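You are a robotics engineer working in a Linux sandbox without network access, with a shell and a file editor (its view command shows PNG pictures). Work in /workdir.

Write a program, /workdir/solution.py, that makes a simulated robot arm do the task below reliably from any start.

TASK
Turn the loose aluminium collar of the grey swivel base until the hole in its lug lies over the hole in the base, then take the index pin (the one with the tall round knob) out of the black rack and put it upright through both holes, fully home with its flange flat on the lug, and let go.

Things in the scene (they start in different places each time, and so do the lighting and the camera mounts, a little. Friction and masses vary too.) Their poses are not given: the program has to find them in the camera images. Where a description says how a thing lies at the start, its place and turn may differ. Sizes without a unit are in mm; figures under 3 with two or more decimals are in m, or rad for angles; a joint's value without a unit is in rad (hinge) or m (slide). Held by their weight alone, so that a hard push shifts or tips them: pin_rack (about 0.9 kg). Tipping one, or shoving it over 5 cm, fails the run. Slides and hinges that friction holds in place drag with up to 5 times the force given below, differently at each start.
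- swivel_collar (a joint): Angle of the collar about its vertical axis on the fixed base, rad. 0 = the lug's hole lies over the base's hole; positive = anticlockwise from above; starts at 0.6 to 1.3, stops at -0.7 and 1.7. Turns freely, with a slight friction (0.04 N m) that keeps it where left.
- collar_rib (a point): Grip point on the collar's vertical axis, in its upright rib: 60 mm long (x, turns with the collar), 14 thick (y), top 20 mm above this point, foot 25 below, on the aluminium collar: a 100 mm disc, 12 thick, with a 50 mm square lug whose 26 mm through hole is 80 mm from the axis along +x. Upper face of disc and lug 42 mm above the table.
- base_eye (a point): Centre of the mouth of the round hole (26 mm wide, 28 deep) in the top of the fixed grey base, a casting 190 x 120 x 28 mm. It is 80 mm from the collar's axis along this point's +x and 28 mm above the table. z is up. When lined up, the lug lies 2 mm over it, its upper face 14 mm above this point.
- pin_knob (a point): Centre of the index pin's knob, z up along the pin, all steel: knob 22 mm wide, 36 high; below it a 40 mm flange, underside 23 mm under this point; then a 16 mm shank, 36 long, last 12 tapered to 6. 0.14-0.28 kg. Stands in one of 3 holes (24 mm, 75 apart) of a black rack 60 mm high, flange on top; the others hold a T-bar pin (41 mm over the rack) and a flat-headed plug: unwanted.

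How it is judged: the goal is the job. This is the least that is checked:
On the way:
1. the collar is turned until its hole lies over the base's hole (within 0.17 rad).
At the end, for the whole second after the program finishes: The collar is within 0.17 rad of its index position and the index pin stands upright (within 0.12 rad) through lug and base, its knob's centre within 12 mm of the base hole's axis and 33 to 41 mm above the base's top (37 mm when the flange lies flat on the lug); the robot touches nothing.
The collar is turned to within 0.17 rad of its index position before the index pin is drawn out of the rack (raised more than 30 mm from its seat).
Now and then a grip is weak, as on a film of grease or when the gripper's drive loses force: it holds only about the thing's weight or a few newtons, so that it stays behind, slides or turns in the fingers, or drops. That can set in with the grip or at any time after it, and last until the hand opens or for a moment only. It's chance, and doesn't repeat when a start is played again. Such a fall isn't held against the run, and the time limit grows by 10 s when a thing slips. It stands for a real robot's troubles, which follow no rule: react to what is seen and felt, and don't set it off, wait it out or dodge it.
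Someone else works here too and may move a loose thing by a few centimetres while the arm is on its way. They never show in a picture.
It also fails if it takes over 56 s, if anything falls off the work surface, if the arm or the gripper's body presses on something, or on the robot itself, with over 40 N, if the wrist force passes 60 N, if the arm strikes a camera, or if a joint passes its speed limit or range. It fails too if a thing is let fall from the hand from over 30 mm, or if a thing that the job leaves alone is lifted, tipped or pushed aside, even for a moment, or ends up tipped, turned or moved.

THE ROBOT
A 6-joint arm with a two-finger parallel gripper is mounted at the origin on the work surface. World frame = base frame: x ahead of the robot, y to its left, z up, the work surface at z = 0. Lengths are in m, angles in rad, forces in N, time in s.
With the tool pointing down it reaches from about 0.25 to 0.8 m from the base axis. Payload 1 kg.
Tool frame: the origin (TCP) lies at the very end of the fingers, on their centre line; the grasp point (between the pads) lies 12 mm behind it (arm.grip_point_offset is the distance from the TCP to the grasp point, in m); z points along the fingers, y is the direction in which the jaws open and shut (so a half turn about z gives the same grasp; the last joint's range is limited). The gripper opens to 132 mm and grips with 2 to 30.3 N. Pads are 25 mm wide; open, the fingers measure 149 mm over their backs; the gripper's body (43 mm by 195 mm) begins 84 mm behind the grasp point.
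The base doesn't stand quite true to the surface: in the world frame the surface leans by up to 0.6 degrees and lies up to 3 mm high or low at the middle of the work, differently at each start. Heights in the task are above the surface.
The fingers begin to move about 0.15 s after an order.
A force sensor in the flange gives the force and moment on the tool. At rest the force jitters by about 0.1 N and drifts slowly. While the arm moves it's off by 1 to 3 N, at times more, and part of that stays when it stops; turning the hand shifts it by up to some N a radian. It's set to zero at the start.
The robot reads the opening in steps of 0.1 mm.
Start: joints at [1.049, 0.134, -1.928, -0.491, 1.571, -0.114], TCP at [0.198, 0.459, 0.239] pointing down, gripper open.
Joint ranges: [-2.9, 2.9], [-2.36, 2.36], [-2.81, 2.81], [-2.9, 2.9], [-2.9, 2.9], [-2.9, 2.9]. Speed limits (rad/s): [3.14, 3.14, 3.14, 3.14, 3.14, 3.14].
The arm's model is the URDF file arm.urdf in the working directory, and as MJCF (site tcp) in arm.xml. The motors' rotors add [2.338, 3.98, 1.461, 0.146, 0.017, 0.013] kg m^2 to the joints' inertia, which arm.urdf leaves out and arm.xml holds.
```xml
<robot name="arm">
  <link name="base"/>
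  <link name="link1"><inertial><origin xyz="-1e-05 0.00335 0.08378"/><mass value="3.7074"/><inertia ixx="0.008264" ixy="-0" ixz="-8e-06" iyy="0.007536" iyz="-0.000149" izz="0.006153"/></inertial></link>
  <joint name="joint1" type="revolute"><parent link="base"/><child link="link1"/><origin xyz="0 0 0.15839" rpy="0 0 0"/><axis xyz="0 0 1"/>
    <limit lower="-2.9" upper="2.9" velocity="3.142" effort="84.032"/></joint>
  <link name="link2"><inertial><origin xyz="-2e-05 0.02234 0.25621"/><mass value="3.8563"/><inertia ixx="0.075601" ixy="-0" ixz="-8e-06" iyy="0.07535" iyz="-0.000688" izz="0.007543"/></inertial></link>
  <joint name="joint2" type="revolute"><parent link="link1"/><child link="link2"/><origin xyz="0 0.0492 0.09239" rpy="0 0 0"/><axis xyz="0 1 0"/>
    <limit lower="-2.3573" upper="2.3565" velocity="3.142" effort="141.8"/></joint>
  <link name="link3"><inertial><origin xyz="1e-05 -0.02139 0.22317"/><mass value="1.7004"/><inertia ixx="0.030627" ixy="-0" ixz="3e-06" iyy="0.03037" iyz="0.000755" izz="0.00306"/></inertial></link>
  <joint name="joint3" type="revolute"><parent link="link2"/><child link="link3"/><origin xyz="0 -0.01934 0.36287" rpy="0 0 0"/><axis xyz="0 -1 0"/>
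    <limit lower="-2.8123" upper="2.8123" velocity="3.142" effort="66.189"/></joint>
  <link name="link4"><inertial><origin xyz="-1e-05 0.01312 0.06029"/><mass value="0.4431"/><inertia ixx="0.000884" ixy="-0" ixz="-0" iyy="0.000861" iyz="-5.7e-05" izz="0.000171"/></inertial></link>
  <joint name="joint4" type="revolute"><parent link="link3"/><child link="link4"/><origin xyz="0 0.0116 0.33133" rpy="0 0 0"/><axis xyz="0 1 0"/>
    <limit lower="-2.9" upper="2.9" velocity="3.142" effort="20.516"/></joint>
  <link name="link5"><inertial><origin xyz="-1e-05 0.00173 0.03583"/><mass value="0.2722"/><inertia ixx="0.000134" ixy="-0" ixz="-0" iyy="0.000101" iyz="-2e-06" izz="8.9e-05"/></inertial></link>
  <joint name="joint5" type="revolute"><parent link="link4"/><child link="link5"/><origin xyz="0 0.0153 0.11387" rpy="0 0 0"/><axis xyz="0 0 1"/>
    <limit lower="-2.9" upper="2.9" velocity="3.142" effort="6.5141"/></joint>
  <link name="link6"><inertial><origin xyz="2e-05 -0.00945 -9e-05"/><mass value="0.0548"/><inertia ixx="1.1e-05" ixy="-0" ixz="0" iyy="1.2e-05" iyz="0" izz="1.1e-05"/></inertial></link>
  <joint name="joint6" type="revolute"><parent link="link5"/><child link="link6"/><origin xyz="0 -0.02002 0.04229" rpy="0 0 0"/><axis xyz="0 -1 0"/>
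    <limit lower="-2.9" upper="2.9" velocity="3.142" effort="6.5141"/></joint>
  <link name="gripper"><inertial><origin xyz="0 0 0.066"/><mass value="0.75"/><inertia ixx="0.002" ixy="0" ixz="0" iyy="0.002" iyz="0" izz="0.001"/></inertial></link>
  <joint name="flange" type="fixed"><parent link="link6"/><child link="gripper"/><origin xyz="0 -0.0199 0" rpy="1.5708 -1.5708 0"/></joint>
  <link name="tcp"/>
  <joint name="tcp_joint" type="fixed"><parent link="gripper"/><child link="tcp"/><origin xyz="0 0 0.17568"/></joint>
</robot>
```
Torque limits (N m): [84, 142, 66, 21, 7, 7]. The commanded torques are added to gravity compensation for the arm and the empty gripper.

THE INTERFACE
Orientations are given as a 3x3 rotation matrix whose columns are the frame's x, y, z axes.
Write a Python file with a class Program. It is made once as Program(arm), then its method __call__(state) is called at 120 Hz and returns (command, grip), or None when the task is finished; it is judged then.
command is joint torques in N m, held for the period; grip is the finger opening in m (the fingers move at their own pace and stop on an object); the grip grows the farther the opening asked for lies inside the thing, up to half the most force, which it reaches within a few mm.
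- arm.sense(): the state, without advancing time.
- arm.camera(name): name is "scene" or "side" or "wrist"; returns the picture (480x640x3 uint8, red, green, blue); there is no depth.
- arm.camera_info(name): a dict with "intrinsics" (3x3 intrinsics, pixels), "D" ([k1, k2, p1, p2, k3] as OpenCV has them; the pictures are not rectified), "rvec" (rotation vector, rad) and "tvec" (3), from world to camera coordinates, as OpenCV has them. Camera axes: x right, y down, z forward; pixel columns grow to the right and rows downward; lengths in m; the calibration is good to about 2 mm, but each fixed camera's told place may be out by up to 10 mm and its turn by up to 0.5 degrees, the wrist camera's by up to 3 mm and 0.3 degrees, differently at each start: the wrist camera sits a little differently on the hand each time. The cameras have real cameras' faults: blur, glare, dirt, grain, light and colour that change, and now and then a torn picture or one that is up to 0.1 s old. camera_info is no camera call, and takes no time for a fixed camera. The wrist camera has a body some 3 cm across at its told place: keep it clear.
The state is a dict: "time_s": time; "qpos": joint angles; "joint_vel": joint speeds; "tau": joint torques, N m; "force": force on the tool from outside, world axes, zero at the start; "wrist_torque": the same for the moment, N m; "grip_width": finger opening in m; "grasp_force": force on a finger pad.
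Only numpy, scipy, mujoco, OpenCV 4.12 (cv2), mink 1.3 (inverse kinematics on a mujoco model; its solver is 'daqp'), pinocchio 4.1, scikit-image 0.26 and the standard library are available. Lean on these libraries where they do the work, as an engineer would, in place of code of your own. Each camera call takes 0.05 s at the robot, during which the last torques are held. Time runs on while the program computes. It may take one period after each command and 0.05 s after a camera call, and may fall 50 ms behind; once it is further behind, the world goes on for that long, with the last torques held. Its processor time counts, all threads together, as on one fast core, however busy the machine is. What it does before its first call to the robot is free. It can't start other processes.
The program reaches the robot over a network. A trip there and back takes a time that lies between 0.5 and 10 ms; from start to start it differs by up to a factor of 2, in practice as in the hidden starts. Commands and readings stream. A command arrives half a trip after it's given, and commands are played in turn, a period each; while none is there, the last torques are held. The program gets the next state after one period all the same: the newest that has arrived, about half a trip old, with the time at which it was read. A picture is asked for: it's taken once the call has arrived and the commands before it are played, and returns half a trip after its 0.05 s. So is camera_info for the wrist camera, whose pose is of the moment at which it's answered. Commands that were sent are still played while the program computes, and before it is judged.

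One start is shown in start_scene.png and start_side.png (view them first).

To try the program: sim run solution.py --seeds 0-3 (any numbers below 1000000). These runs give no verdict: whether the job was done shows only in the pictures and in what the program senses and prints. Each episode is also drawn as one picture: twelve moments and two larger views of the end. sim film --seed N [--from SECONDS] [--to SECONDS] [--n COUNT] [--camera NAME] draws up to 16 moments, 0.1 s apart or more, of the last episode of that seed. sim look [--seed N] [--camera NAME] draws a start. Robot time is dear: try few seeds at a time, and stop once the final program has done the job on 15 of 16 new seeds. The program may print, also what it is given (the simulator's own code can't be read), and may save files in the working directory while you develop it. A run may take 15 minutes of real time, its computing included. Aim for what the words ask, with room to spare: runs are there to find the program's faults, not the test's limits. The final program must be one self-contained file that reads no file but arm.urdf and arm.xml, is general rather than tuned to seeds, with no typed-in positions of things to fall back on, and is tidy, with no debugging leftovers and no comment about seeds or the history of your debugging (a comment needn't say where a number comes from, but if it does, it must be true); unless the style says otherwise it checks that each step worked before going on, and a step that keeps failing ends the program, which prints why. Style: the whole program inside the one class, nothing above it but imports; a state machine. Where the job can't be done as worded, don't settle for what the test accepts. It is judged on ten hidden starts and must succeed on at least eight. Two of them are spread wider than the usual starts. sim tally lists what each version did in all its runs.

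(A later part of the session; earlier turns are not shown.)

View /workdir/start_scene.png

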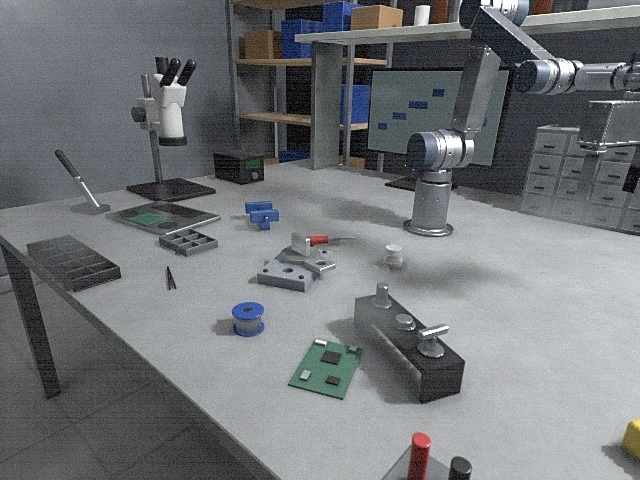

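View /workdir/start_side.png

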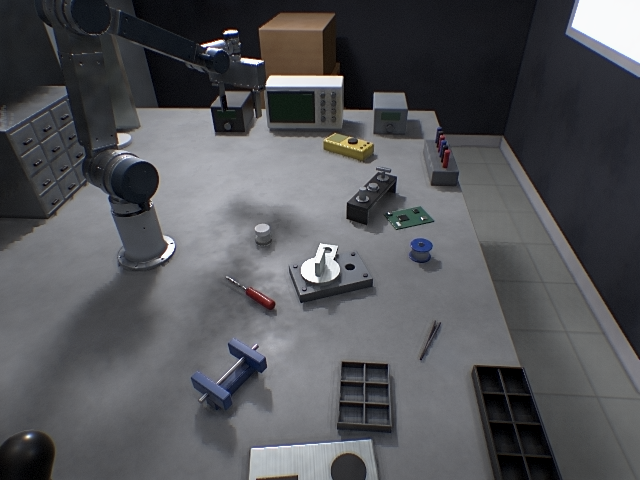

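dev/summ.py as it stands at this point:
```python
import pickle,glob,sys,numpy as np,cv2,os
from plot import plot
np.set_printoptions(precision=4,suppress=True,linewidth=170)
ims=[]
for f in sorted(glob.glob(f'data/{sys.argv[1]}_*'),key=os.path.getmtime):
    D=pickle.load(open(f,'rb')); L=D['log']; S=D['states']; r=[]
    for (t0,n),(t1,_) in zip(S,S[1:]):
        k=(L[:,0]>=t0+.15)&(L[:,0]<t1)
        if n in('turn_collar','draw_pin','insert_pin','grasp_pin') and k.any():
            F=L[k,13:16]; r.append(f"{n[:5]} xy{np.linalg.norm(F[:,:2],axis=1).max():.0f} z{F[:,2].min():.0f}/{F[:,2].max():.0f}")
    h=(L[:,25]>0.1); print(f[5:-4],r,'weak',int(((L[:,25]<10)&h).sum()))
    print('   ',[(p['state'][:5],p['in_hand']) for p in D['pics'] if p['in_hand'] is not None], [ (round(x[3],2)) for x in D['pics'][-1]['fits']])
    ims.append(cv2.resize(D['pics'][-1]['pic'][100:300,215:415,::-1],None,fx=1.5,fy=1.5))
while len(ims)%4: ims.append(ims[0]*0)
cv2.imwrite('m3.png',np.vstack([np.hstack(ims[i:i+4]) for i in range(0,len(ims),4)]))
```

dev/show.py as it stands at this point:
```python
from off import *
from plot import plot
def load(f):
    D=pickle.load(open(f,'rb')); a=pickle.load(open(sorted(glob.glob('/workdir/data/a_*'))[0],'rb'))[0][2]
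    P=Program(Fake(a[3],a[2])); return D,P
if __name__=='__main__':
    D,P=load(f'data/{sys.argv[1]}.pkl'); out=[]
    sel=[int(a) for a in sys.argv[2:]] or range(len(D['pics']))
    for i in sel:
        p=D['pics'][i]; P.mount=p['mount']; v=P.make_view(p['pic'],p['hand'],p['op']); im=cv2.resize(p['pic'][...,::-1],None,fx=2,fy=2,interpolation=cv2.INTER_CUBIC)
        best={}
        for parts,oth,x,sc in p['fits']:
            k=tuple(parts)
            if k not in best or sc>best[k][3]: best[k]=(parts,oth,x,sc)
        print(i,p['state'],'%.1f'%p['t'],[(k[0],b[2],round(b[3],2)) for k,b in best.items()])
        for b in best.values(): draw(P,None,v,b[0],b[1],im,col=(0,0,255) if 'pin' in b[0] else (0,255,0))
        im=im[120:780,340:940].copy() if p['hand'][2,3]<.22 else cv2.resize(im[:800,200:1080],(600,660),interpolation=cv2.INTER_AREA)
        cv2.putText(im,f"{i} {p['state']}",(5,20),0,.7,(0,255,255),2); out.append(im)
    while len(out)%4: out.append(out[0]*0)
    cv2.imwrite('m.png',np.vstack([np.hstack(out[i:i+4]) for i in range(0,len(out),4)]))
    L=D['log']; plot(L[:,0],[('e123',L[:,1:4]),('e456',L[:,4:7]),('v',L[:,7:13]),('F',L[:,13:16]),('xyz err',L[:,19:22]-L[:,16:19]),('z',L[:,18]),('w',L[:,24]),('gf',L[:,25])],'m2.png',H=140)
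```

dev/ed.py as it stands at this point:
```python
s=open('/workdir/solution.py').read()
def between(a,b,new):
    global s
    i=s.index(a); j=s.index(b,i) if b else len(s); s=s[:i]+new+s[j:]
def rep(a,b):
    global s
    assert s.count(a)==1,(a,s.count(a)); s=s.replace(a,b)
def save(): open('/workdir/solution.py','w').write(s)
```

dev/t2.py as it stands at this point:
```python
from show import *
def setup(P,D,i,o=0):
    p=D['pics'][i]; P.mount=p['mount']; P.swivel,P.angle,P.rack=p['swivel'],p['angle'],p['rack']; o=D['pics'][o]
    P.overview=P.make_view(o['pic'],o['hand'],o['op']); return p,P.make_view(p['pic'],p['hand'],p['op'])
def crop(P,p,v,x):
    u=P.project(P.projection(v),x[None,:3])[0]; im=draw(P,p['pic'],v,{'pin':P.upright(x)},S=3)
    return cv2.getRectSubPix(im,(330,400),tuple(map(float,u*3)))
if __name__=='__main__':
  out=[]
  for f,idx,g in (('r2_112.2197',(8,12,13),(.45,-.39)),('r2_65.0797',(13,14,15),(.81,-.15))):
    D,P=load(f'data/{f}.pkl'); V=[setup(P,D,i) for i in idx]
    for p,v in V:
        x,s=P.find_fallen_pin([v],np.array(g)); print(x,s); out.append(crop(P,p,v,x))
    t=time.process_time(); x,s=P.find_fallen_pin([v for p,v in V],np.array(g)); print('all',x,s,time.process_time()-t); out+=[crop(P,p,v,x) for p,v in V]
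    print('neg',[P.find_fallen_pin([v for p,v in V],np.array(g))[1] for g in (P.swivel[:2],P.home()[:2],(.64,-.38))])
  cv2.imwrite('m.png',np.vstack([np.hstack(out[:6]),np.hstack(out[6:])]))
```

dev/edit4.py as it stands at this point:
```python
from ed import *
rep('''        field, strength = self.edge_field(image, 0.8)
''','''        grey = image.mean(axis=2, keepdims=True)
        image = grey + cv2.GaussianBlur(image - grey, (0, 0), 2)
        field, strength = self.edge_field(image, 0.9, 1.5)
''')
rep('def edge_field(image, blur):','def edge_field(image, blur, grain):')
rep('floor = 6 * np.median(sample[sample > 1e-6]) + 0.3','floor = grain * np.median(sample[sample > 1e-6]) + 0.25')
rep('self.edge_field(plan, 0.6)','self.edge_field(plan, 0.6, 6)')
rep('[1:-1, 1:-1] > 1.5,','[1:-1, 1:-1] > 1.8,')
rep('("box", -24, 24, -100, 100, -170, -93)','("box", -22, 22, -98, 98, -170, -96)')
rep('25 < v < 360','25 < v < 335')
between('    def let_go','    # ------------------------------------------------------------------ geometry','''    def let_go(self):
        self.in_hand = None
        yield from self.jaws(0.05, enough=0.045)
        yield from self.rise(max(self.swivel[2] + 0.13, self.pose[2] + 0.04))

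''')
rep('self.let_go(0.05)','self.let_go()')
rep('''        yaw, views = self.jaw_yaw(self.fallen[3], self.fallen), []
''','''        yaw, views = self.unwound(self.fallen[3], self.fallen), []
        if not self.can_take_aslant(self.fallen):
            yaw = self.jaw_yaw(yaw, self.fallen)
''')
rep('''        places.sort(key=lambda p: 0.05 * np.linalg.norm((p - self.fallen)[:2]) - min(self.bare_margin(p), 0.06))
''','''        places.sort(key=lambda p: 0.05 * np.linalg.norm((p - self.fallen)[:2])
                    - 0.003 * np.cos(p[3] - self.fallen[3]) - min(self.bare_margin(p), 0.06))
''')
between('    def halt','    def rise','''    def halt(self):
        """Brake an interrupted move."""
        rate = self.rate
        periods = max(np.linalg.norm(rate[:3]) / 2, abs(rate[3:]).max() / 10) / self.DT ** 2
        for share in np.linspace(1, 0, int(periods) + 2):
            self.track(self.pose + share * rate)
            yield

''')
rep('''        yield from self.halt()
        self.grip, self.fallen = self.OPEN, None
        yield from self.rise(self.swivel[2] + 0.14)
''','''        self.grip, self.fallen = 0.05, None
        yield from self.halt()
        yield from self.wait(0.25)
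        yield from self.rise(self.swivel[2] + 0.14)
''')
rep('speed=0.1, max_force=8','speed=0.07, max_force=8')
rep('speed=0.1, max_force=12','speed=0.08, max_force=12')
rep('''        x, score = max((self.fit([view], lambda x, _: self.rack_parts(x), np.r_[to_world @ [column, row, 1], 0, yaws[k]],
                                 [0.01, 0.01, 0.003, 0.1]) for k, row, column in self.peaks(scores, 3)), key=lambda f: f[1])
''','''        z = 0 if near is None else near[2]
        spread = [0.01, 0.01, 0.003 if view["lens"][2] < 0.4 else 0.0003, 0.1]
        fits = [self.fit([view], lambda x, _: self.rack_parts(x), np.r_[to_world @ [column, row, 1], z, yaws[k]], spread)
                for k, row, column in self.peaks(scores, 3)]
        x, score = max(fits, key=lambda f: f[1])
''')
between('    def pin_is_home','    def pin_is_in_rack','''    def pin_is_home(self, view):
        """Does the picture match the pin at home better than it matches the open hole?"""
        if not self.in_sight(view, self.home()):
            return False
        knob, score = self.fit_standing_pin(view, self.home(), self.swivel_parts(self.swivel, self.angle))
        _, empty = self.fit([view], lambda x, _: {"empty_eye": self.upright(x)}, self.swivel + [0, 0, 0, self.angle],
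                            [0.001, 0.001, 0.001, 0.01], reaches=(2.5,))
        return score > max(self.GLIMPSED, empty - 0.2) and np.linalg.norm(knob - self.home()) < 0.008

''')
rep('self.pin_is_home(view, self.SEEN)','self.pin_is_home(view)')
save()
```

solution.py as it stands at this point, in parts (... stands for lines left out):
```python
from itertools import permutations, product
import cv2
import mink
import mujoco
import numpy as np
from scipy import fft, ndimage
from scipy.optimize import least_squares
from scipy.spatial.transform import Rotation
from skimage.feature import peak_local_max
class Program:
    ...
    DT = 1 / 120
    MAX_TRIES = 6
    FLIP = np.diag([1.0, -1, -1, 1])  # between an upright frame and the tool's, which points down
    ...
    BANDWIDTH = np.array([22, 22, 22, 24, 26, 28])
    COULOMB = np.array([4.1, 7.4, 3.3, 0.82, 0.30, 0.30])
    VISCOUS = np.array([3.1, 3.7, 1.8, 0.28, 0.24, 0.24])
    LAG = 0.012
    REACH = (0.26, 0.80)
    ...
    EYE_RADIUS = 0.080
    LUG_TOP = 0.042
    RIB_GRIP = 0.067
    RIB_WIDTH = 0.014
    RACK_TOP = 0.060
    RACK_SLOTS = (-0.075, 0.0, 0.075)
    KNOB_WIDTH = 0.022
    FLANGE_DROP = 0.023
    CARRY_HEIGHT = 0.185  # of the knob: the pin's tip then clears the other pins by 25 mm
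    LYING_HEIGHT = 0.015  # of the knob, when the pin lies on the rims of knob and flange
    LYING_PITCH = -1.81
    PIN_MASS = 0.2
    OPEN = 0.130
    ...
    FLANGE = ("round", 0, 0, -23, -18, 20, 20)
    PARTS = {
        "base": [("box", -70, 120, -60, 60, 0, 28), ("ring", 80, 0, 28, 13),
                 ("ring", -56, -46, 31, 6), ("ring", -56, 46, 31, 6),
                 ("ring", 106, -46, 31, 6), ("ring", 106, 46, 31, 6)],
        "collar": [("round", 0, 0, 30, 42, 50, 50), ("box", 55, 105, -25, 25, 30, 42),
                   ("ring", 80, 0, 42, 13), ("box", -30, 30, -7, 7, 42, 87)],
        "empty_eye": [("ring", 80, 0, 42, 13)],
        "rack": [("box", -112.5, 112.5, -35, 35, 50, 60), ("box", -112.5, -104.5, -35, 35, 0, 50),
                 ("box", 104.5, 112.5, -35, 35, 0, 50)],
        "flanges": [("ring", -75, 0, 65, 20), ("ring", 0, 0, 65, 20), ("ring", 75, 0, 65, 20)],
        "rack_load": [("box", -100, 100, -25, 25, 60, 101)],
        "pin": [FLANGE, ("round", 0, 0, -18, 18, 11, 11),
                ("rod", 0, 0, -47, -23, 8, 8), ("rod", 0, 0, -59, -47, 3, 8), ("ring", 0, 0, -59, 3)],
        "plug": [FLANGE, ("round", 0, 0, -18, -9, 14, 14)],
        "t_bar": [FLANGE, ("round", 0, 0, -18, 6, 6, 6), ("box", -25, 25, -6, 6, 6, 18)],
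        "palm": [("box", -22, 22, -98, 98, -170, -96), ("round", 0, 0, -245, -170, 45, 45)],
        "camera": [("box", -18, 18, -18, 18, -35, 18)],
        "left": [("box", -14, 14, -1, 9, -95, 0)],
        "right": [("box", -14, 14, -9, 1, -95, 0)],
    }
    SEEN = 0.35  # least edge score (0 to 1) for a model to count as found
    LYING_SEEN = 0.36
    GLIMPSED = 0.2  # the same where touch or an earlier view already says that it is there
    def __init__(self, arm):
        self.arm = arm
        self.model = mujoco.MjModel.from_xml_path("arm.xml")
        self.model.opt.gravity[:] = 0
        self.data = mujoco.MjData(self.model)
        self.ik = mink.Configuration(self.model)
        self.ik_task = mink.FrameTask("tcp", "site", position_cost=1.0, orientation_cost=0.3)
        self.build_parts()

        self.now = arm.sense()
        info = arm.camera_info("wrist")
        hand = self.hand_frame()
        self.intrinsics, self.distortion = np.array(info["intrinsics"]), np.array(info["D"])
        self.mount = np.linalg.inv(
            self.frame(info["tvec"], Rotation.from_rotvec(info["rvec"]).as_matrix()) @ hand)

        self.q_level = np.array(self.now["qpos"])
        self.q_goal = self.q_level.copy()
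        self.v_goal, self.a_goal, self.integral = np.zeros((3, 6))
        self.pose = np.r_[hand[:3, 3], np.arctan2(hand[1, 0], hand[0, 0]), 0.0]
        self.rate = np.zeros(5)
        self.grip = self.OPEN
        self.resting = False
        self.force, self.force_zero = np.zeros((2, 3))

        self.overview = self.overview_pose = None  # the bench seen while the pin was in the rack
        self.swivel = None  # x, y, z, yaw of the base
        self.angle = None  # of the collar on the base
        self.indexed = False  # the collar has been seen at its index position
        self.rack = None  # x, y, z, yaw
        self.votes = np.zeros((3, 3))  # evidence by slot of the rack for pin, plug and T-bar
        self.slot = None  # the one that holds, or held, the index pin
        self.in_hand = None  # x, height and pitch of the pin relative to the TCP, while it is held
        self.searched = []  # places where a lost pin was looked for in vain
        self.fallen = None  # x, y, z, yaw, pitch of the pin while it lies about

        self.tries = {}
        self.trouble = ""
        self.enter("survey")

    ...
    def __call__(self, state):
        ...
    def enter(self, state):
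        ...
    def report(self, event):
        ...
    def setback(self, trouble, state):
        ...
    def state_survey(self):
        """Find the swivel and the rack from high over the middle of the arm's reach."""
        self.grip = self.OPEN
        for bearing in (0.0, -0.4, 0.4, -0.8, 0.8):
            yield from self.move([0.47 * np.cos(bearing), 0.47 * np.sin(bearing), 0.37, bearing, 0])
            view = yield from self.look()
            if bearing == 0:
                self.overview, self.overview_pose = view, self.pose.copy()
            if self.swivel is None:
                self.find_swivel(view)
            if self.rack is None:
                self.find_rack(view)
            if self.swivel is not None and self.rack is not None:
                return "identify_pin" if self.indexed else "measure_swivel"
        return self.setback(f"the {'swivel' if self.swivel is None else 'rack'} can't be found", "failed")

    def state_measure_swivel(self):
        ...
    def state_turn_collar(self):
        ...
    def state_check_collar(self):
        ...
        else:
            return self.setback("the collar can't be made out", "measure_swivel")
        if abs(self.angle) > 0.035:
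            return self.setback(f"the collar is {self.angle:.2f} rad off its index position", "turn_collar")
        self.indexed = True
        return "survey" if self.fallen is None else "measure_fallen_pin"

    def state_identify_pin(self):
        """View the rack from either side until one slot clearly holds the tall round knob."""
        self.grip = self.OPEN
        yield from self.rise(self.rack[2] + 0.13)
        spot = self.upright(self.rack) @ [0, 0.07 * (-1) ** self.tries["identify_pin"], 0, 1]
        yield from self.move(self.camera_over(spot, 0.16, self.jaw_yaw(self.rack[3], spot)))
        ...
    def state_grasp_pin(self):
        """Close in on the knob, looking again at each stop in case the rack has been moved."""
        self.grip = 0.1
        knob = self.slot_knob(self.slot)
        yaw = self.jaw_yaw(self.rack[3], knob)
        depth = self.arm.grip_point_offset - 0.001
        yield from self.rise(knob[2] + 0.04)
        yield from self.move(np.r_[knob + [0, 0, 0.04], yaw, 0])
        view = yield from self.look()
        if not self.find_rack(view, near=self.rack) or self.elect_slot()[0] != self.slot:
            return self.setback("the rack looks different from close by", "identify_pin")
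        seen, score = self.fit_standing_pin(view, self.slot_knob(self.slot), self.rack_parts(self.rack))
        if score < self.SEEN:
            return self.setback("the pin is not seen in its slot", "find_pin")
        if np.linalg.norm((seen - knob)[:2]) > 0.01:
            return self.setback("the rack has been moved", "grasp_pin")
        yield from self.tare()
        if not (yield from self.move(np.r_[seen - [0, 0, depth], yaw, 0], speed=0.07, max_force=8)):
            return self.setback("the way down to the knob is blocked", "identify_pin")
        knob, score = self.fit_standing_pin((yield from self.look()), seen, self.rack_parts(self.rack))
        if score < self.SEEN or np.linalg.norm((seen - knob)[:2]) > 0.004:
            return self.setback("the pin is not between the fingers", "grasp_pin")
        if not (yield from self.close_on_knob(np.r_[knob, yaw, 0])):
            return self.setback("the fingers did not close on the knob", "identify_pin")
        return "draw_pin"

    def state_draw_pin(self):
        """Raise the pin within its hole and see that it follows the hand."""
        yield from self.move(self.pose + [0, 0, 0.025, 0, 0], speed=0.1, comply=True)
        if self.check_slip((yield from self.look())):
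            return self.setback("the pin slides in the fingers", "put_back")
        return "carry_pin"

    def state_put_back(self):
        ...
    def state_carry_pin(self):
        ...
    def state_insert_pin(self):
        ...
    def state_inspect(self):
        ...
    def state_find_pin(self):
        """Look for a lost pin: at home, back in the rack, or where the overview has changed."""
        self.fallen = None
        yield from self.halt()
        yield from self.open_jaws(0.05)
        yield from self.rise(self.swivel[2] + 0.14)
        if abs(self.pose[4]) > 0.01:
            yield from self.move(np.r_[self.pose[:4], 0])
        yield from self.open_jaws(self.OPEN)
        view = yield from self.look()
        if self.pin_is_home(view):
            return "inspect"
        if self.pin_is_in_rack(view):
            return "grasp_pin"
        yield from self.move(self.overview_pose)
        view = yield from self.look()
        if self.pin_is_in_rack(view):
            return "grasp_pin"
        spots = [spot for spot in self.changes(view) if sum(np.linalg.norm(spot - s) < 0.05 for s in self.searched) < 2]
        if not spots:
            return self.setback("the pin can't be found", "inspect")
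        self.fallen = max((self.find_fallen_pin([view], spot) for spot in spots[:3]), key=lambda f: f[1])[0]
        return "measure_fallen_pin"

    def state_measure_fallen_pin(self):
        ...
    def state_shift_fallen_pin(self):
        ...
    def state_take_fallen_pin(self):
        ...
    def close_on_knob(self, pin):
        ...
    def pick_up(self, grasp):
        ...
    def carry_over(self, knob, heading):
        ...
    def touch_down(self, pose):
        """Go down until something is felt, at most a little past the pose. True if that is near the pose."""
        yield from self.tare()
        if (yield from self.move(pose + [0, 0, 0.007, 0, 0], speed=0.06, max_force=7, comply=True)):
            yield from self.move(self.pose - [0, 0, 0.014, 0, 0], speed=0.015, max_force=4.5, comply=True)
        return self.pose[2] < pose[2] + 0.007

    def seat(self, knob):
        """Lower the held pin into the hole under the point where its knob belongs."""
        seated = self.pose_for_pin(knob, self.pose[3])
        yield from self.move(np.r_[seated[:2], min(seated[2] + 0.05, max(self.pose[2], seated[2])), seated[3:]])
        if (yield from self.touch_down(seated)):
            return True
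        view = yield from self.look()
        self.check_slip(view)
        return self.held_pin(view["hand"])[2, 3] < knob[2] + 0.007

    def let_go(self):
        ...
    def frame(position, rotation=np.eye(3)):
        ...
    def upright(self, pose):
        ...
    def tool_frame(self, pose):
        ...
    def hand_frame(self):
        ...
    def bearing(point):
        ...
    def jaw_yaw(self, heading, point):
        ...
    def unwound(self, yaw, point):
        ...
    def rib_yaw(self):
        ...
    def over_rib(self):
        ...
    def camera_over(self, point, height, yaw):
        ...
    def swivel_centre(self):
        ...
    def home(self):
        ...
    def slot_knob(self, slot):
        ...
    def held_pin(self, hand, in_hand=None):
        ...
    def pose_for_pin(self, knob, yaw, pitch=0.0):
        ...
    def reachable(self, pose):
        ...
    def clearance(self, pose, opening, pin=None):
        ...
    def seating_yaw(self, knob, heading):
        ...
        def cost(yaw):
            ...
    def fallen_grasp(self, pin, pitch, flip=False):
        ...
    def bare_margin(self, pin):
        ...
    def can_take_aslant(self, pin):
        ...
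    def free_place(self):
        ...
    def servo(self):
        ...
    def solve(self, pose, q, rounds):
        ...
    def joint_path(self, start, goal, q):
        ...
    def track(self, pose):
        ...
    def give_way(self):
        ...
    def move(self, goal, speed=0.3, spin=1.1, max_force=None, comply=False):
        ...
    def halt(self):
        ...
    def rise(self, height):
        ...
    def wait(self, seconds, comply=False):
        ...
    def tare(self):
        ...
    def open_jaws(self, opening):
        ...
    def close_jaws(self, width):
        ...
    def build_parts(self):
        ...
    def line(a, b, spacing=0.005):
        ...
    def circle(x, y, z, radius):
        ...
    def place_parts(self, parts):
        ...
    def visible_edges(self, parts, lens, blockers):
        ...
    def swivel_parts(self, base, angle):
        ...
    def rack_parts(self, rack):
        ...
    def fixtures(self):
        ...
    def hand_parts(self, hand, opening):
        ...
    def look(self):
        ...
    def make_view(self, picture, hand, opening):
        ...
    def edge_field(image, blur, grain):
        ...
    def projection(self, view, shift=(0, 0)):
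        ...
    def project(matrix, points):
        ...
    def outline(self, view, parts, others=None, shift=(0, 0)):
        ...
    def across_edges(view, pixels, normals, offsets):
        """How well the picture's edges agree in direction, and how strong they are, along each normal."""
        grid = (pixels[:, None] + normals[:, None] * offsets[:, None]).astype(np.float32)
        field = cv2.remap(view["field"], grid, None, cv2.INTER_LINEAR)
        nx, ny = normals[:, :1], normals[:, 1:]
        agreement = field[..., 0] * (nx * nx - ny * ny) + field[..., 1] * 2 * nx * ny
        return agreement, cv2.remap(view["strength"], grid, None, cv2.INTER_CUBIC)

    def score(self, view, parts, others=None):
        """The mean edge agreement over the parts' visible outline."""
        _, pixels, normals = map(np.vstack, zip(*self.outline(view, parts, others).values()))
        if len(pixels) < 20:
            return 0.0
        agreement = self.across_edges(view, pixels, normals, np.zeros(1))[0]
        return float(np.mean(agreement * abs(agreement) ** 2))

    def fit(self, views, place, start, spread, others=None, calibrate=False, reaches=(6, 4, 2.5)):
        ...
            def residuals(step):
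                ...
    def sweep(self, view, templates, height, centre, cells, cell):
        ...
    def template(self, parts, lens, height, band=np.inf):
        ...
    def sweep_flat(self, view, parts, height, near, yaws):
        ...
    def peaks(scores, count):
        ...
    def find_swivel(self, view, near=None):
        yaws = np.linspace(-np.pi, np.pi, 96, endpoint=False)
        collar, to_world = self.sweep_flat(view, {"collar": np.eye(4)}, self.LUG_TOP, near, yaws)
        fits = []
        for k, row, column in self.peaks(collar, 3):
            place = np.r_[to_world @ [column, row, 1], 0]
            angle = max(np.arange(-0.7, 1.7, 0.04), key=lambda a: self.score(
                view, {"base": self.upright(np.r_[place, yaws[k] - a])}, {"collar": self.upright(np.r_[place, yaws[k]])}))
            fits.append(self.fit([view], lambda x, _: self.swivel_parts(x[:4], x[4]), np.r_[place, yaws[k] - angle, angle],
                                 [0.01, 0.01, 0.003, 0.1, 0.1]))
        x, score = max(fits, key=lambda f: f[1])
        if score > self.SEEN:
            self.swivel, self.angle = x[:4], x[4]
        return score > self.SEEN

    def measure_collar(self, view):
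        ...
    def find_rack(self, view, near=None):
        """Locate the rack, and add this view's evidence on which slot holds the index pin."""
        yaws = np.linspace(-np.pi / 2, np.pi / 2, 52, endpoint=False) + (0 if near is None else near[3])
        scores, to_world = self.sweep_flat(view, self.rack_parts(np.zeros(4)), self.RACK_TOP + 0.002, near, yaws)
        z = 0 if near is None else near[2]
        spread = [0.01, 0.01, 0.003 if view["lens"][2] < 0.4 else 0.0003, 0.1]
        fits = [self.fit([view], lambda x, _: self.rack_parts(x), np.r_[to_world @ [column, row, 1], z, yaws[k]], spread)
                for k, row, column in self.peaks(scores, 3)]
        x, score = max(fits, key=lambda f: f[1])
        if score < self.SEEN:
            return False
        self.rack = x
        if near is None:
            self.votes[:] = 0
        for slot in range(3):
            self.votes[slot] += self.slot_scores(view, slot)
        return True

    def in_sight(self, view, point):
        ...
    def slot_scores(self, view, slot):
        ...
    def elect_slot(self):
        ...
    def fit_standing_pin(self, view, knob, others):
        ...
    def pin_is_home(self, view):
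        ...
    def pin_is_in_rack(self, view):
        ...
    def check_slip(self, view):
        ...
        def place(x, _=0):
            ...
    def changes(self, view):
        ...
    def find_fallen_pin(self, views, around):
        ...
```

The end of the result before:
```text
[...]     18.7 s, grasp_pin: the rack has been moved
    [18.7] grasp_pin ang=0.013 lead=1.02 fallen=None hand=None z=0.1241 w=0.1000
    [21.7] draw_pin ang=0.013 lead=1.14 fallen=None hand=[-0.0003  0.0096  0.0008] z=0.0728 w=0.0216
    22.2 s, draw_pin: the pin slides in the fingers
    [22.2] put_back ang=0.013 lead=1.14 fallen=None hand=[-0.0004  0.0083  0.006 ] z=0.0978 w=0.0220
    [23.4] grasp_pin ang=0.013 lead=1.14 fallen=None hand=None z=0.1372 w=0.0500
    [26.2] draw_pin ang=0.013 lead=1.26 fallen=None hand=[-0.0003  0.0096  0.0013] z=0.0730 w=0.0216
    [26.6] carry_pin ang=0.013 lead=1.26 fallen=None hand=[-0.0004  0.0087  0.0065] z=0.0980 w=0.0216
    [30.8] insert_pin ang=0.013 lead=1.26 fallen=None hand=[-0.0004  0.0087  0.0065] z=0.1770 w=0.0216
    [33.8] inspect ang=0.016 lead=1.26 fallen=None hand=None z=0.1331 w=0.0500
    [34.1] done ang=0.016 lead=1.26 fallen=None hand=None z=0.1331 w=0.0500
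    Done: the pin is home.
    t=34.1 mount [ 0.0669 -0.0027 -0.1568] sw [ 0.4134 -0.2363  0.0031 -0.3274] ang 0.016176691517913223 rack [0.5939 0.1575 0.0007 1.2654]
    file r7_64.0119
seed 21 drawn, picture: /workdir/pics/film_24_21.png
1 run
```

```bash
cd /workdir; python3 dev/summ.py 'r[567]' ; python3 dev/show.py r6_65.8311 7 8 9 10 11 12 13 14; python3 - <<'E'
import pickle,numpy as np
np.set_printoptions(precision=4,suppress=True,linewidth=170)
D=pickle.load(open('data/r6_65.8311.pkl','rb')); L=D['log']
for r in L[(L[:,0]>16.7)&(L[:,0]<18)][::5]: print(r[[0,13,14,15,18,24,25]])
E
```

View /workdir/m.png

View /workdir/m3.png

```text
r5_72.5470 ['turn_ xy12 z-10/11', 'grasp xy3 z-2/1', 'draw_ xy2 z-3/-0'] weak 11
    [('draw_', array([-0.0004,  0.0096, -0.0008]))] [np.float64(0.46), np.float64(0.23)]
r5_69.4295 ['turn_ xy8 z-3/4', 'grasp xy4 z-1/2', 'draw_ xy1 z-3/-0'] weak 6
    [('draw_', array([-0.0004,  0.0099,  0.0001]))] [np.float64(0.33), np.float64(0.1)]
r6_65.8311 ['turn_ xy7 z-6/2', 'grasp xy4 z-1/1', 'draw_ xy1 z-1/0', 'grasp xy1 z-3/2', 'grasp xy3 z-2/1', 'grasp xy3 z-2/1', 'grasp xy3 z-1/1', 'grasp xy3 z-2/2'] weak 127
    [('draw_', array([-0.0005,  0.0095,  0.0002]))] [np.float64(0.74), np.float64(0.74), np.float64(0.5), np.float64(0.8), np.float64(0.8), np.float64(0.53), np.float64(0.76)]
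r6_65.5865 ['turn_ xy15 z-5/16', 'grasp xy13 z-2/2', 'draw_ xy1 z-3/-0', 'inser xy5 z-12/7'] weak 20
    [('draw_', array([-0.0005,  0.0098, -0.0001])), ('take_', array([-0.0014,  0.0054, -0.9336])), ('inser', array([-0.0039,  0.0035, -0.9697]))] [np.float64(0.4), np.float64(0.12)]
r7_64.0119 ['turn_ xy5 z-2/6', 'turn_ xy7 z-1/6', 'grasp xy4 z-1/1', 'grasp xy3 z-1/1', 'draw_ xy2 z-4/-1', 'grasp xy1 z-1/3', 'draw_ xy1 z-4/-0', 'inser xy3 z-5/9'] weak 152
    [('draw_', array([-0.0003,  0.0096,  0.0008])), ('put_b', array([-0.0004,  0.0083,  0.006 ])), ('draw_', array([-0.0003,  0.0096,  0.0013])), ('inser', array([-0.0004,  0.0087,  0.0065]))] [np.float64(0.39), np.float64(0.21)]
7 grasp_pin 15.6 [('pin', array([0.4933, 0.3195, 0.0843]), np.float64(0.74))]
8 draw_pin 17.2 [('pin', array([-0.0007, -0.016 ,  0.0037]), np.float64(0.75))]
9 find_pin 18.9 [('rack', array([ 0.4959,  0.2433,  0.0022, -1.5337]), np.float64(0.73)), ('pin', array([0.4959, 0.2433, 0.0851, 1.5   ]), np.float64(0.78)), ('plug', array([0.4959, 0.2434, 0.0851, 1.5001]), np.float64(0.8)), ('t_bar', array([0.4986, 0.1679, 0.085 , 0.1691]), np.float64(0.68))]
10 grasp_pin 19.4 [('rack', array([ 0.4986,  0.1684,  0.0019, -1.5352]), np.float64(0.73)), ('pin', array([0.496 , 0.2434, 0.0849, 1.05  ]), np.float64(0.74)), ('plug', array([0.4959, 0.2434, 0.0848, 1.0503]), np.float64(0.76)), ('t_bar', array([0.4959, 0.2434, 0.0848, 0.9935]), np.float64(0.52))]
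11 grasp_pin 20.2 [('rack', array([ 0.4959,  0.2435,  0.0018, -1.5295]), np.float64(0.77)), ('pin', array([0.4918, 0.3189, 0.0846]), np.float64(0.72)), ('plug', array([0.4962, 0.2439, 0.0846, 1.4769]), np.float64(0.69)), ('t_bar', array([0.4989, 0.1683, 0.0847, 0.1598]), np.float64(0.77))]
12 grasp_pin 20.9 [('rack', array([ 0.4986,  0.1683,  0.0018, -1.5349]), np.float64(0.75)), ('pin', array([0.4959, 0.2434, 0.0848, 1.05  ]), np.float64(0.79)), ('plug', array([0.4959, 0.2434, 0.0847, 1.0505]), np.float64(0.79)), ('t_bar', array([0.4959, 0.2435, 0.0847, 1.0372]), np.float64(0.54))]
13 grasp_pin 21.7 [('rack', array([ 0.4959,  0.2435,  0.0017, -1.5291]), np.float64(0.78)), ('pin', array([0.4918, 0.3189, 0.0845]), np.float64(0.7)), ('plug', array([0.4962, 0.244 , 0.0845, 1.4922]), np.float64(0.71)), ('t_bar', array([0.499 , 0.1683, 0.0846, 0.1594]), np.float64(0.78))]
14 grasp_pin 22.4 [('rack', array([ 0.4986,  0.1683,  0.0017, -1.5353]), np.float64(0.74)), ('pin', array([0.4959, 0.2434, 0.0847, 1.5   ]), np.float64(0.8)), ('plug', array([0.4959, 0.2434, 0.0846, 1.5006]), np.float64(0.8)), ('t_bar', array([0.4959, 0.2434, 0.0846, 1.5168]), np.float64(0.53))]
[16.7083 -0.0869 -0.055  -0.1493  0.0748  0.0216 15.1459]
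[16.75   -0.3599 -0.2193 -0.0001  0.0748  0.0216 15.1454]
[16.7917 -0.1824 -0.0114 -0.0045  0.0748  0.0216 15.1454]
[16.8333 -0.5548 -0.1341  0.0218  0.0748  0.0216 15.1467]
[16.875  -0.9073 -0.46   -3.4766  0.0753  0.0218  6.4631]
[16.9167 -0.4431 -0.2051 -2.5768  0.0793  0.0218  5.5709]
[16.9583 -1.1845 -0.5654 -2.0836  0.0859  0.0218  5.4301]
[17.     -0.0078  1.0609 -0.4871  0.0925  0.0216  5.4066]
[17.0417 -0.6185 -0.8269 -0.015   0.0968  0.0215  5.4035]
[17.0833  0.3421 -0.1686  0.0281  0.0982  0.0213  5.4065]
[17.125   0.1006 -0.477  -1.2944  0.0982  0.0213  5.3988]
[17.1667  0.8595 -0.2265 -0.7466  0.0987  0.0212  5.4027]
[17.2083 -0.0494 -0.2402 -0.7638  0.0989  0.0212  5.4028]
[17.25    0.1518  0.1412 -0.4833  0.0989  0.0212  5.4008]
[17.35   -0.2834  0.0978 -3.2547  0.0994  0.0211  5.3863]
[17.3917 -1.6823 -0.9107  1.4015  0.1011  0.0191  5.5425]
[17.4333 -0.1071 -0.0131 13.5949  0.1025  0.0083  6.8137]
[17.475  -0.515  -0.1289 12.4741  0.1026  0.0034  6.6454]
[17.5167 -0.2142 -0.1135 12.1588  0.1026  0.0014  6.5636]
[17.5583 -0.3604  0.0619 12.5439  0.1026  0.0006  6.5731]
[17.6    -0.422  -0.2645 12.3651  0.1026  0.0008  6.5719]
[17.6417  0.4475  0.1377 11.5006  0.1026  0.0057  6.1879]
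[17.6833  3.2663  0.5634  7.6608  0.1025  0.0135  4.3708]
[17.725   2.3382 -0.4691  9.8662  0.1025  0.0229  5.1895]
[17.7667  2.8096 -0.2743 16.0599  0.1029  0.0325  8.1544]
[17.8083  1.3933 -0.4198 18.428   0.1032  0.0418  9.1244]
[17.85    0.3234 -1.0373 18.2617  0.1032  0.0466  9.103 ]
[17.8917  0.5891  0.3445  1.1193  0.1036  0.0486  1.0693]
[17.9333 -0.6538 -0.5784 -1.836   0.1061  0.0494  0.    ]
[17.975  -1.2574 -0.2803 -1.0472  0.1119  0.0497  0.    ]
```

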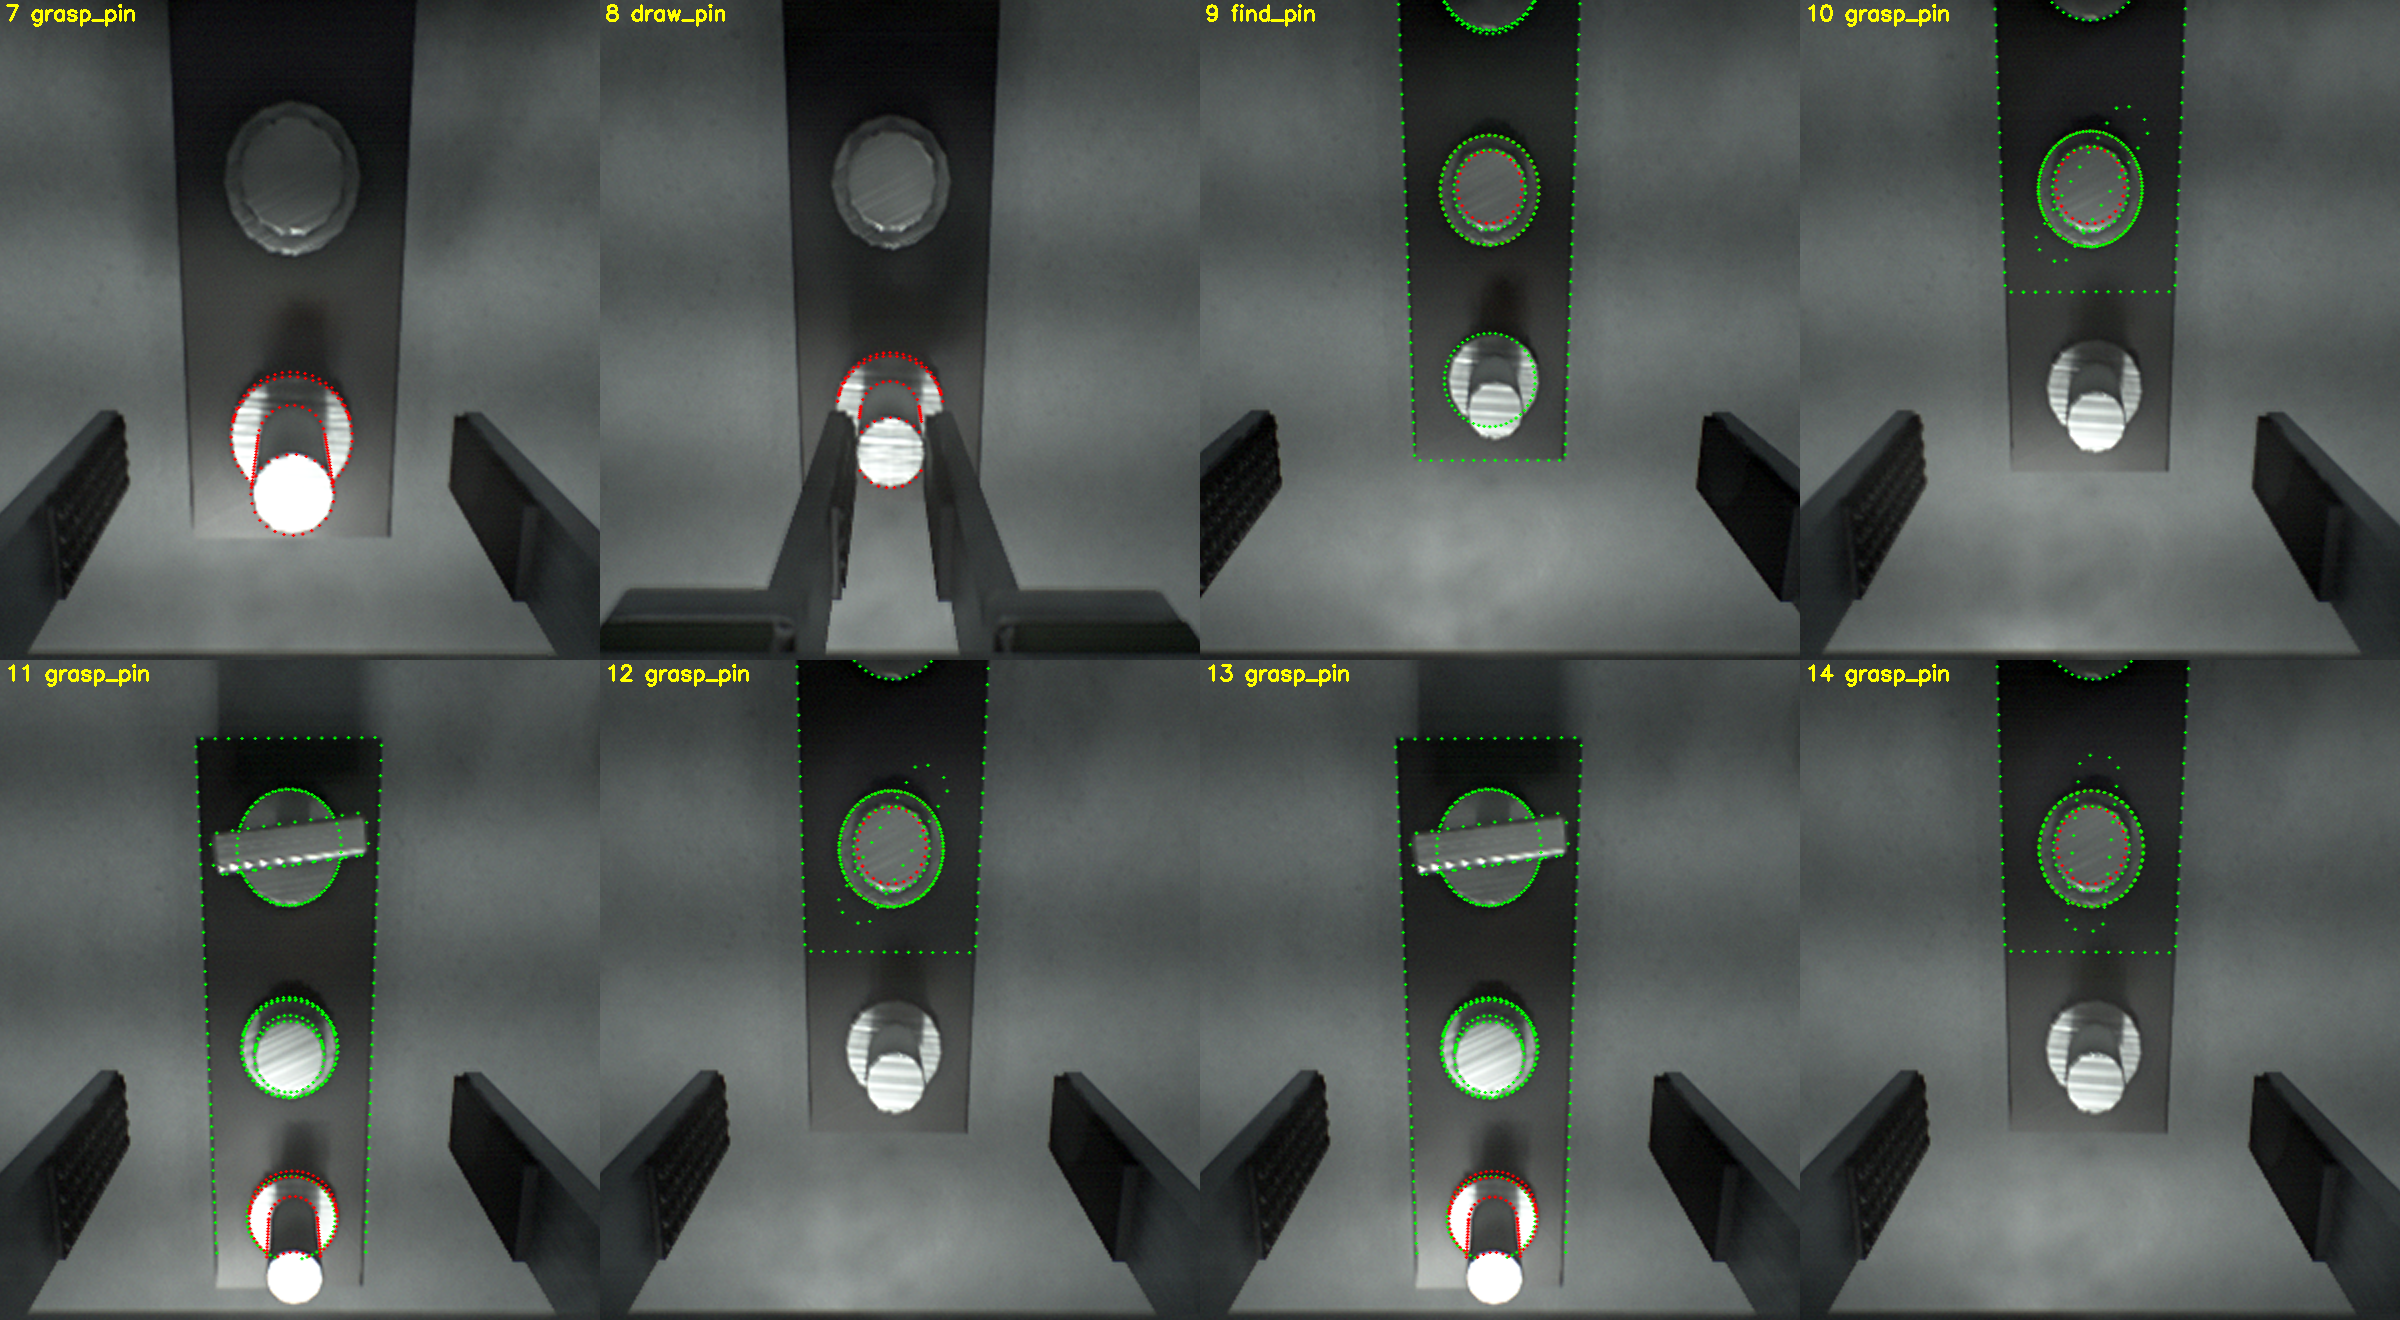

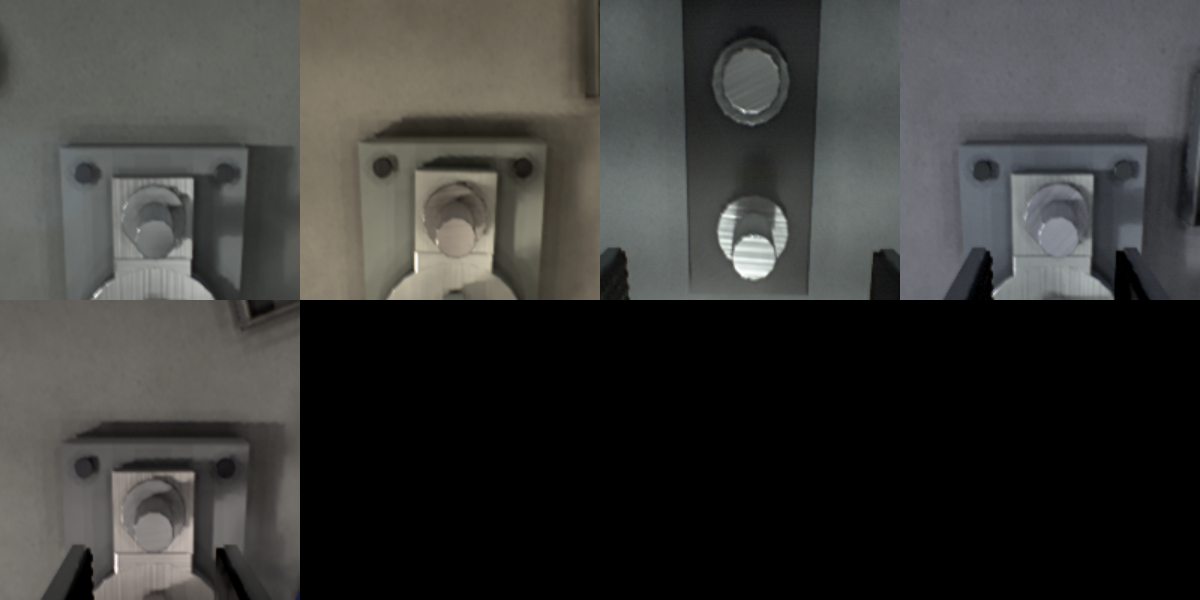

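```bash
cd /workdir; cat > dev/edit6.py <<'E'
from ed import *
between('    def score(','    def fit(','''    def agreements(self, view, parts, others=None):
        """For each sample of the parts' visible outline, 1 if it lies on a like edge, down to -1 if across one."""
        _, pixels, normals = map(np.vstack, zip(*self.outline(view, parts, others).values()))
        if len(pixels) < 20:
            return np.zeros(1)
        return self.across_edges(view, pixels, normals, np.zeros(1))[0].ravel() ** 3

    def score(self, view, parts, others=None):
        return float(self.agreements(view, parts, others).mean())

''')
rep('''        x, score = max(fits, key=lambda f: f[1])
        if score < self.SEEN:
            return False
        self.rack = x
''','''        # The slots repeat, so a fit one slot out can have a good mean: rank by the sum instead.
        x, score = max(fits, key=lambda f: np.sum(self.agreements(view, self.rack_parts(f[0])) - 0.25))
        if score < self.SEEN:
            return False
        self.rack = x
''')
rep('''        seen, score = self.fit_standing_pin(view, self.slot_knob(self.slot), self.rack_parts(self.rack))
        if score < self.SEEN:
            return self.setback("the pin is not seen in its slot", "find_pin")
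        if np.linalg.norm((seen - knob)[:2]) > 0.01:
            return self.setback("the rack has been moved", "grasp_pin")
''','''        if np.linalg.norm((self.slot_knob(self.slot) - knob)[:2]) > 0.01:
            return self.setback("the rack has been moved", "grasp_pin")
        seen, score = self.fit_standing_pin(view, self.slot_knob(self.slot), self.rack_parts(self.rack))
        if score < self.SEEN:
            return self.setback("the pin is not seen in its slot", "find_pin")
        if score < self.slot_scores(view, self.slot)[1:].max():
            return self.setback("what stands in the slot does not look like the index pin", "identify_pin")
''')
rep('''        if (yield from self.move(pose + [0, 0, 0.007, 0, 0], speed=0.06, max_force=7, comply=True)):
''','''        close = np.r_[pose[:2], min(pose[2] + 0.007, self.pose[2]), pose[3:]]
        if (yield from self.move(close, speed=0.06, max_force=7, comply=True)):
''')
rep('min(seated[2] + 0.05, max(self.pose[2], seated[2]))','np.clip(self.pose[2], seated[2], seated[2] + 0.05)')
rep('[0, 0, 0.025, 0, 0], speed=0.1, comply','[0, 0, 0.018, 0, 0], speed=0.1, comply')
rep('''        self.fallen = None
        yield from self.halt()
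        yield from self.open_jaws(0.05)
''','''        self.grip, self.fallen = 0.05, None
        yield from self.halt()
''')
save()
E
python3 dev/edit6.py; cat > dev/t4.py <<'E'
from t2 import *
rng=np.random.default_rng(0); bad=0;n=0
for f in sorted(glob.glob('data/r*')):
    D,P=load(f); ps=D['pics']; ii=[i for i,p in enumerate(ps) if p['state']=='grasp_pin']; truth=ps[ii[0]+1]['rack']; m=[]
    for i in [j for j,p in enumerate(ps) if p['state'] in('identify_pin','grasp_pin') and p['hand'][2,3]>.1]:
        p,v=setup(P,D,i); P.votes[:]=0; near=truth+np.r_[rng.uniform(-.04,.04,2),0,rng.uniform(-.2,.2)]
        ev=[]; og=P.fit
        def fit(*a,**k):
            r=og(*a,**k)
            if 'rack' in a[1](r[0],0): ev.append(np.sum(P.agreements(v,P.rack_parts(r[0]))-.25))
            return r
        P.fit=fit; ok=P.find_rack(v,near); del P.fit; e=np.linalg.norm(P.rack[:2]-truth[:2]); ev=np.sort(ev)[::-1]; n+=1; bad+=(not ok or e>.006)
        s=P.slot_scores(v,P.elect_slot()[0]); m.append(f"{p['state'][0]} e={e*1e3:.1f} ev={ev[0]:.0f}/{ev[1]:.0f} pin={s[0]:.2f}/{s[1:].max():.2f}")
    moved=np.linalg.norm(ps[1]['rack'][:2]-truth[:2]) if ps[1]['rack'] is not None else -1
    print(f[5:-4],'moved %.0f'%(moved*1e3),m)
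print(bad,n)
E
OMP_NUM_THREADS=1 python3 dev/t4.py
```

```text
r1_109.4091 moved 2 ['i e=0.4 ev=191/113 pin=0.70/0.60', 'g e=0.2 ev=148/80 pin=0.75/0.61']
r1_83.9509 moved 0 ['i e=0.3 ev=174/78 pin=0.71/0.62', 'g e=0.3 ev=139/82 pin=0.80/0.60']
r2_112.2197 moved 3 ['i e=0.3 ev=173/76 pin=0.68/0.57', 'g e=0.0 ev=136/73 pin=0.76/0.63']
r2_65.0797 moved 2 ['i e=0.3 ev=181/78 pin=0.66/0.53', 'g e=0.1 ev=96/35 pin=0.67/0.56']
r3_104.9998 moved 2 ['i e=0.1 ev=146/68 pin=0.73/0.54', 'g e=0.0 ev=132/75 pin=0.72/0.52']
r3_111.6160 moved 2 ['i e=0.4 ev=123/36 pin=0.63/0.46', 'g e=0.0 ev=135/74 pin=0.67/0.57']
r3_94.6714 moved 3 ['i e=0.5 ev=145/72 pin=0.77/0.56', 'g e=0.0 ev=133/77 pin=0.76/0.59']
r4_109.4978 moved 1 ['i e=0.2 ev=188/93 pin=0.72/0.53', 'g e=0.0 ev=132/80 pin=0.66/0.57']
r4_109.8985 moved 1 ['i e=0.2 ev=195/91 pin=0.78/0.64', 'g e=0.0 ev=133/85 pin=0.74/0.57']
r4_112.0271 moved 1 ['i e=0.0 ev=157/82 pin=0.76/0.41', 'g e=0.0 ev=130/76 pin=0.71/0.59']
r4_112.2440 moved 3 ['i e=0.8 ev=151/27 pin=0.67/0.53', 'g e=0.0 ev=109/48 pin=0.63/0.48']
r4_113.6102 moved 6 ['i e=0.1 ev=172/56 pin=0.68/0.60', 'g e=0.0 ev=123/45 pin=0.72/0.60']
r4_114.9836 moved 5 ['i e=0.2 ev=169/82 pin=0.75/0.42', 'g e=0.0 ev=139/85 pin=0.76/0.57']
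r4_123.6741 moved 5 ['i e=0.4 ev=150/81 pin=0.71/0.58', 'g e=0.0 ev=94/43 pin=0.69/0.59']
r4_69.9320 moved 2 ['i e=1.0 ev=172/57 pin=0.73/0.59', 'g e=0.0 ev=118/58 pin=0.66/0.58']
r5_69.4295 moved 4 ['i e=0.9 ev=201/104 pin=0.66/0.59', 'g e=0.0 ev=107/50 pin=0.67/0.56']
r5_72.5470 moved 2 ['i e=0.3 ev=186/100 pin=0.80/0.58', 'g e=0.0 ev=120/73 pin=0.77/0.56']
r6_65.5865 moved 3 ['i e=0.2 ev=165/85 pin=0.77/0.54', 'g e=0.0 ev=139/78 pin=0.76/0.56']
r6_65.8311 moved 4 ['i e=0.3 ev=134/65 pin=0.72/0.45', 'g e=0.0 ev=134/78 pin=0.75/0.46', 'g e=0.1 ev=113/78 pin=0.70/0.49', 'g e=0.2 ev=126/70 pin=0.00/0.00', 'g e=0.1 ev=114/78 pin=0.72/0.53', 'g e=0.2 ev=128/72 pin=0.00/0.00', 'g e=0.1 ev=116/77 pin=0.72/0.53']
r7_64.0119 moved 1 ['i e=0.4 ev=151/72 pin=0.73/0.48', 'g e=0.0 ev=103/50 pin=0.77/0.61', 'g e=0.2 ev=120/58 pin=0.70/0.59', 'g e=0.3 ev=119/60 pin=0.70/0.60']
0 47
```

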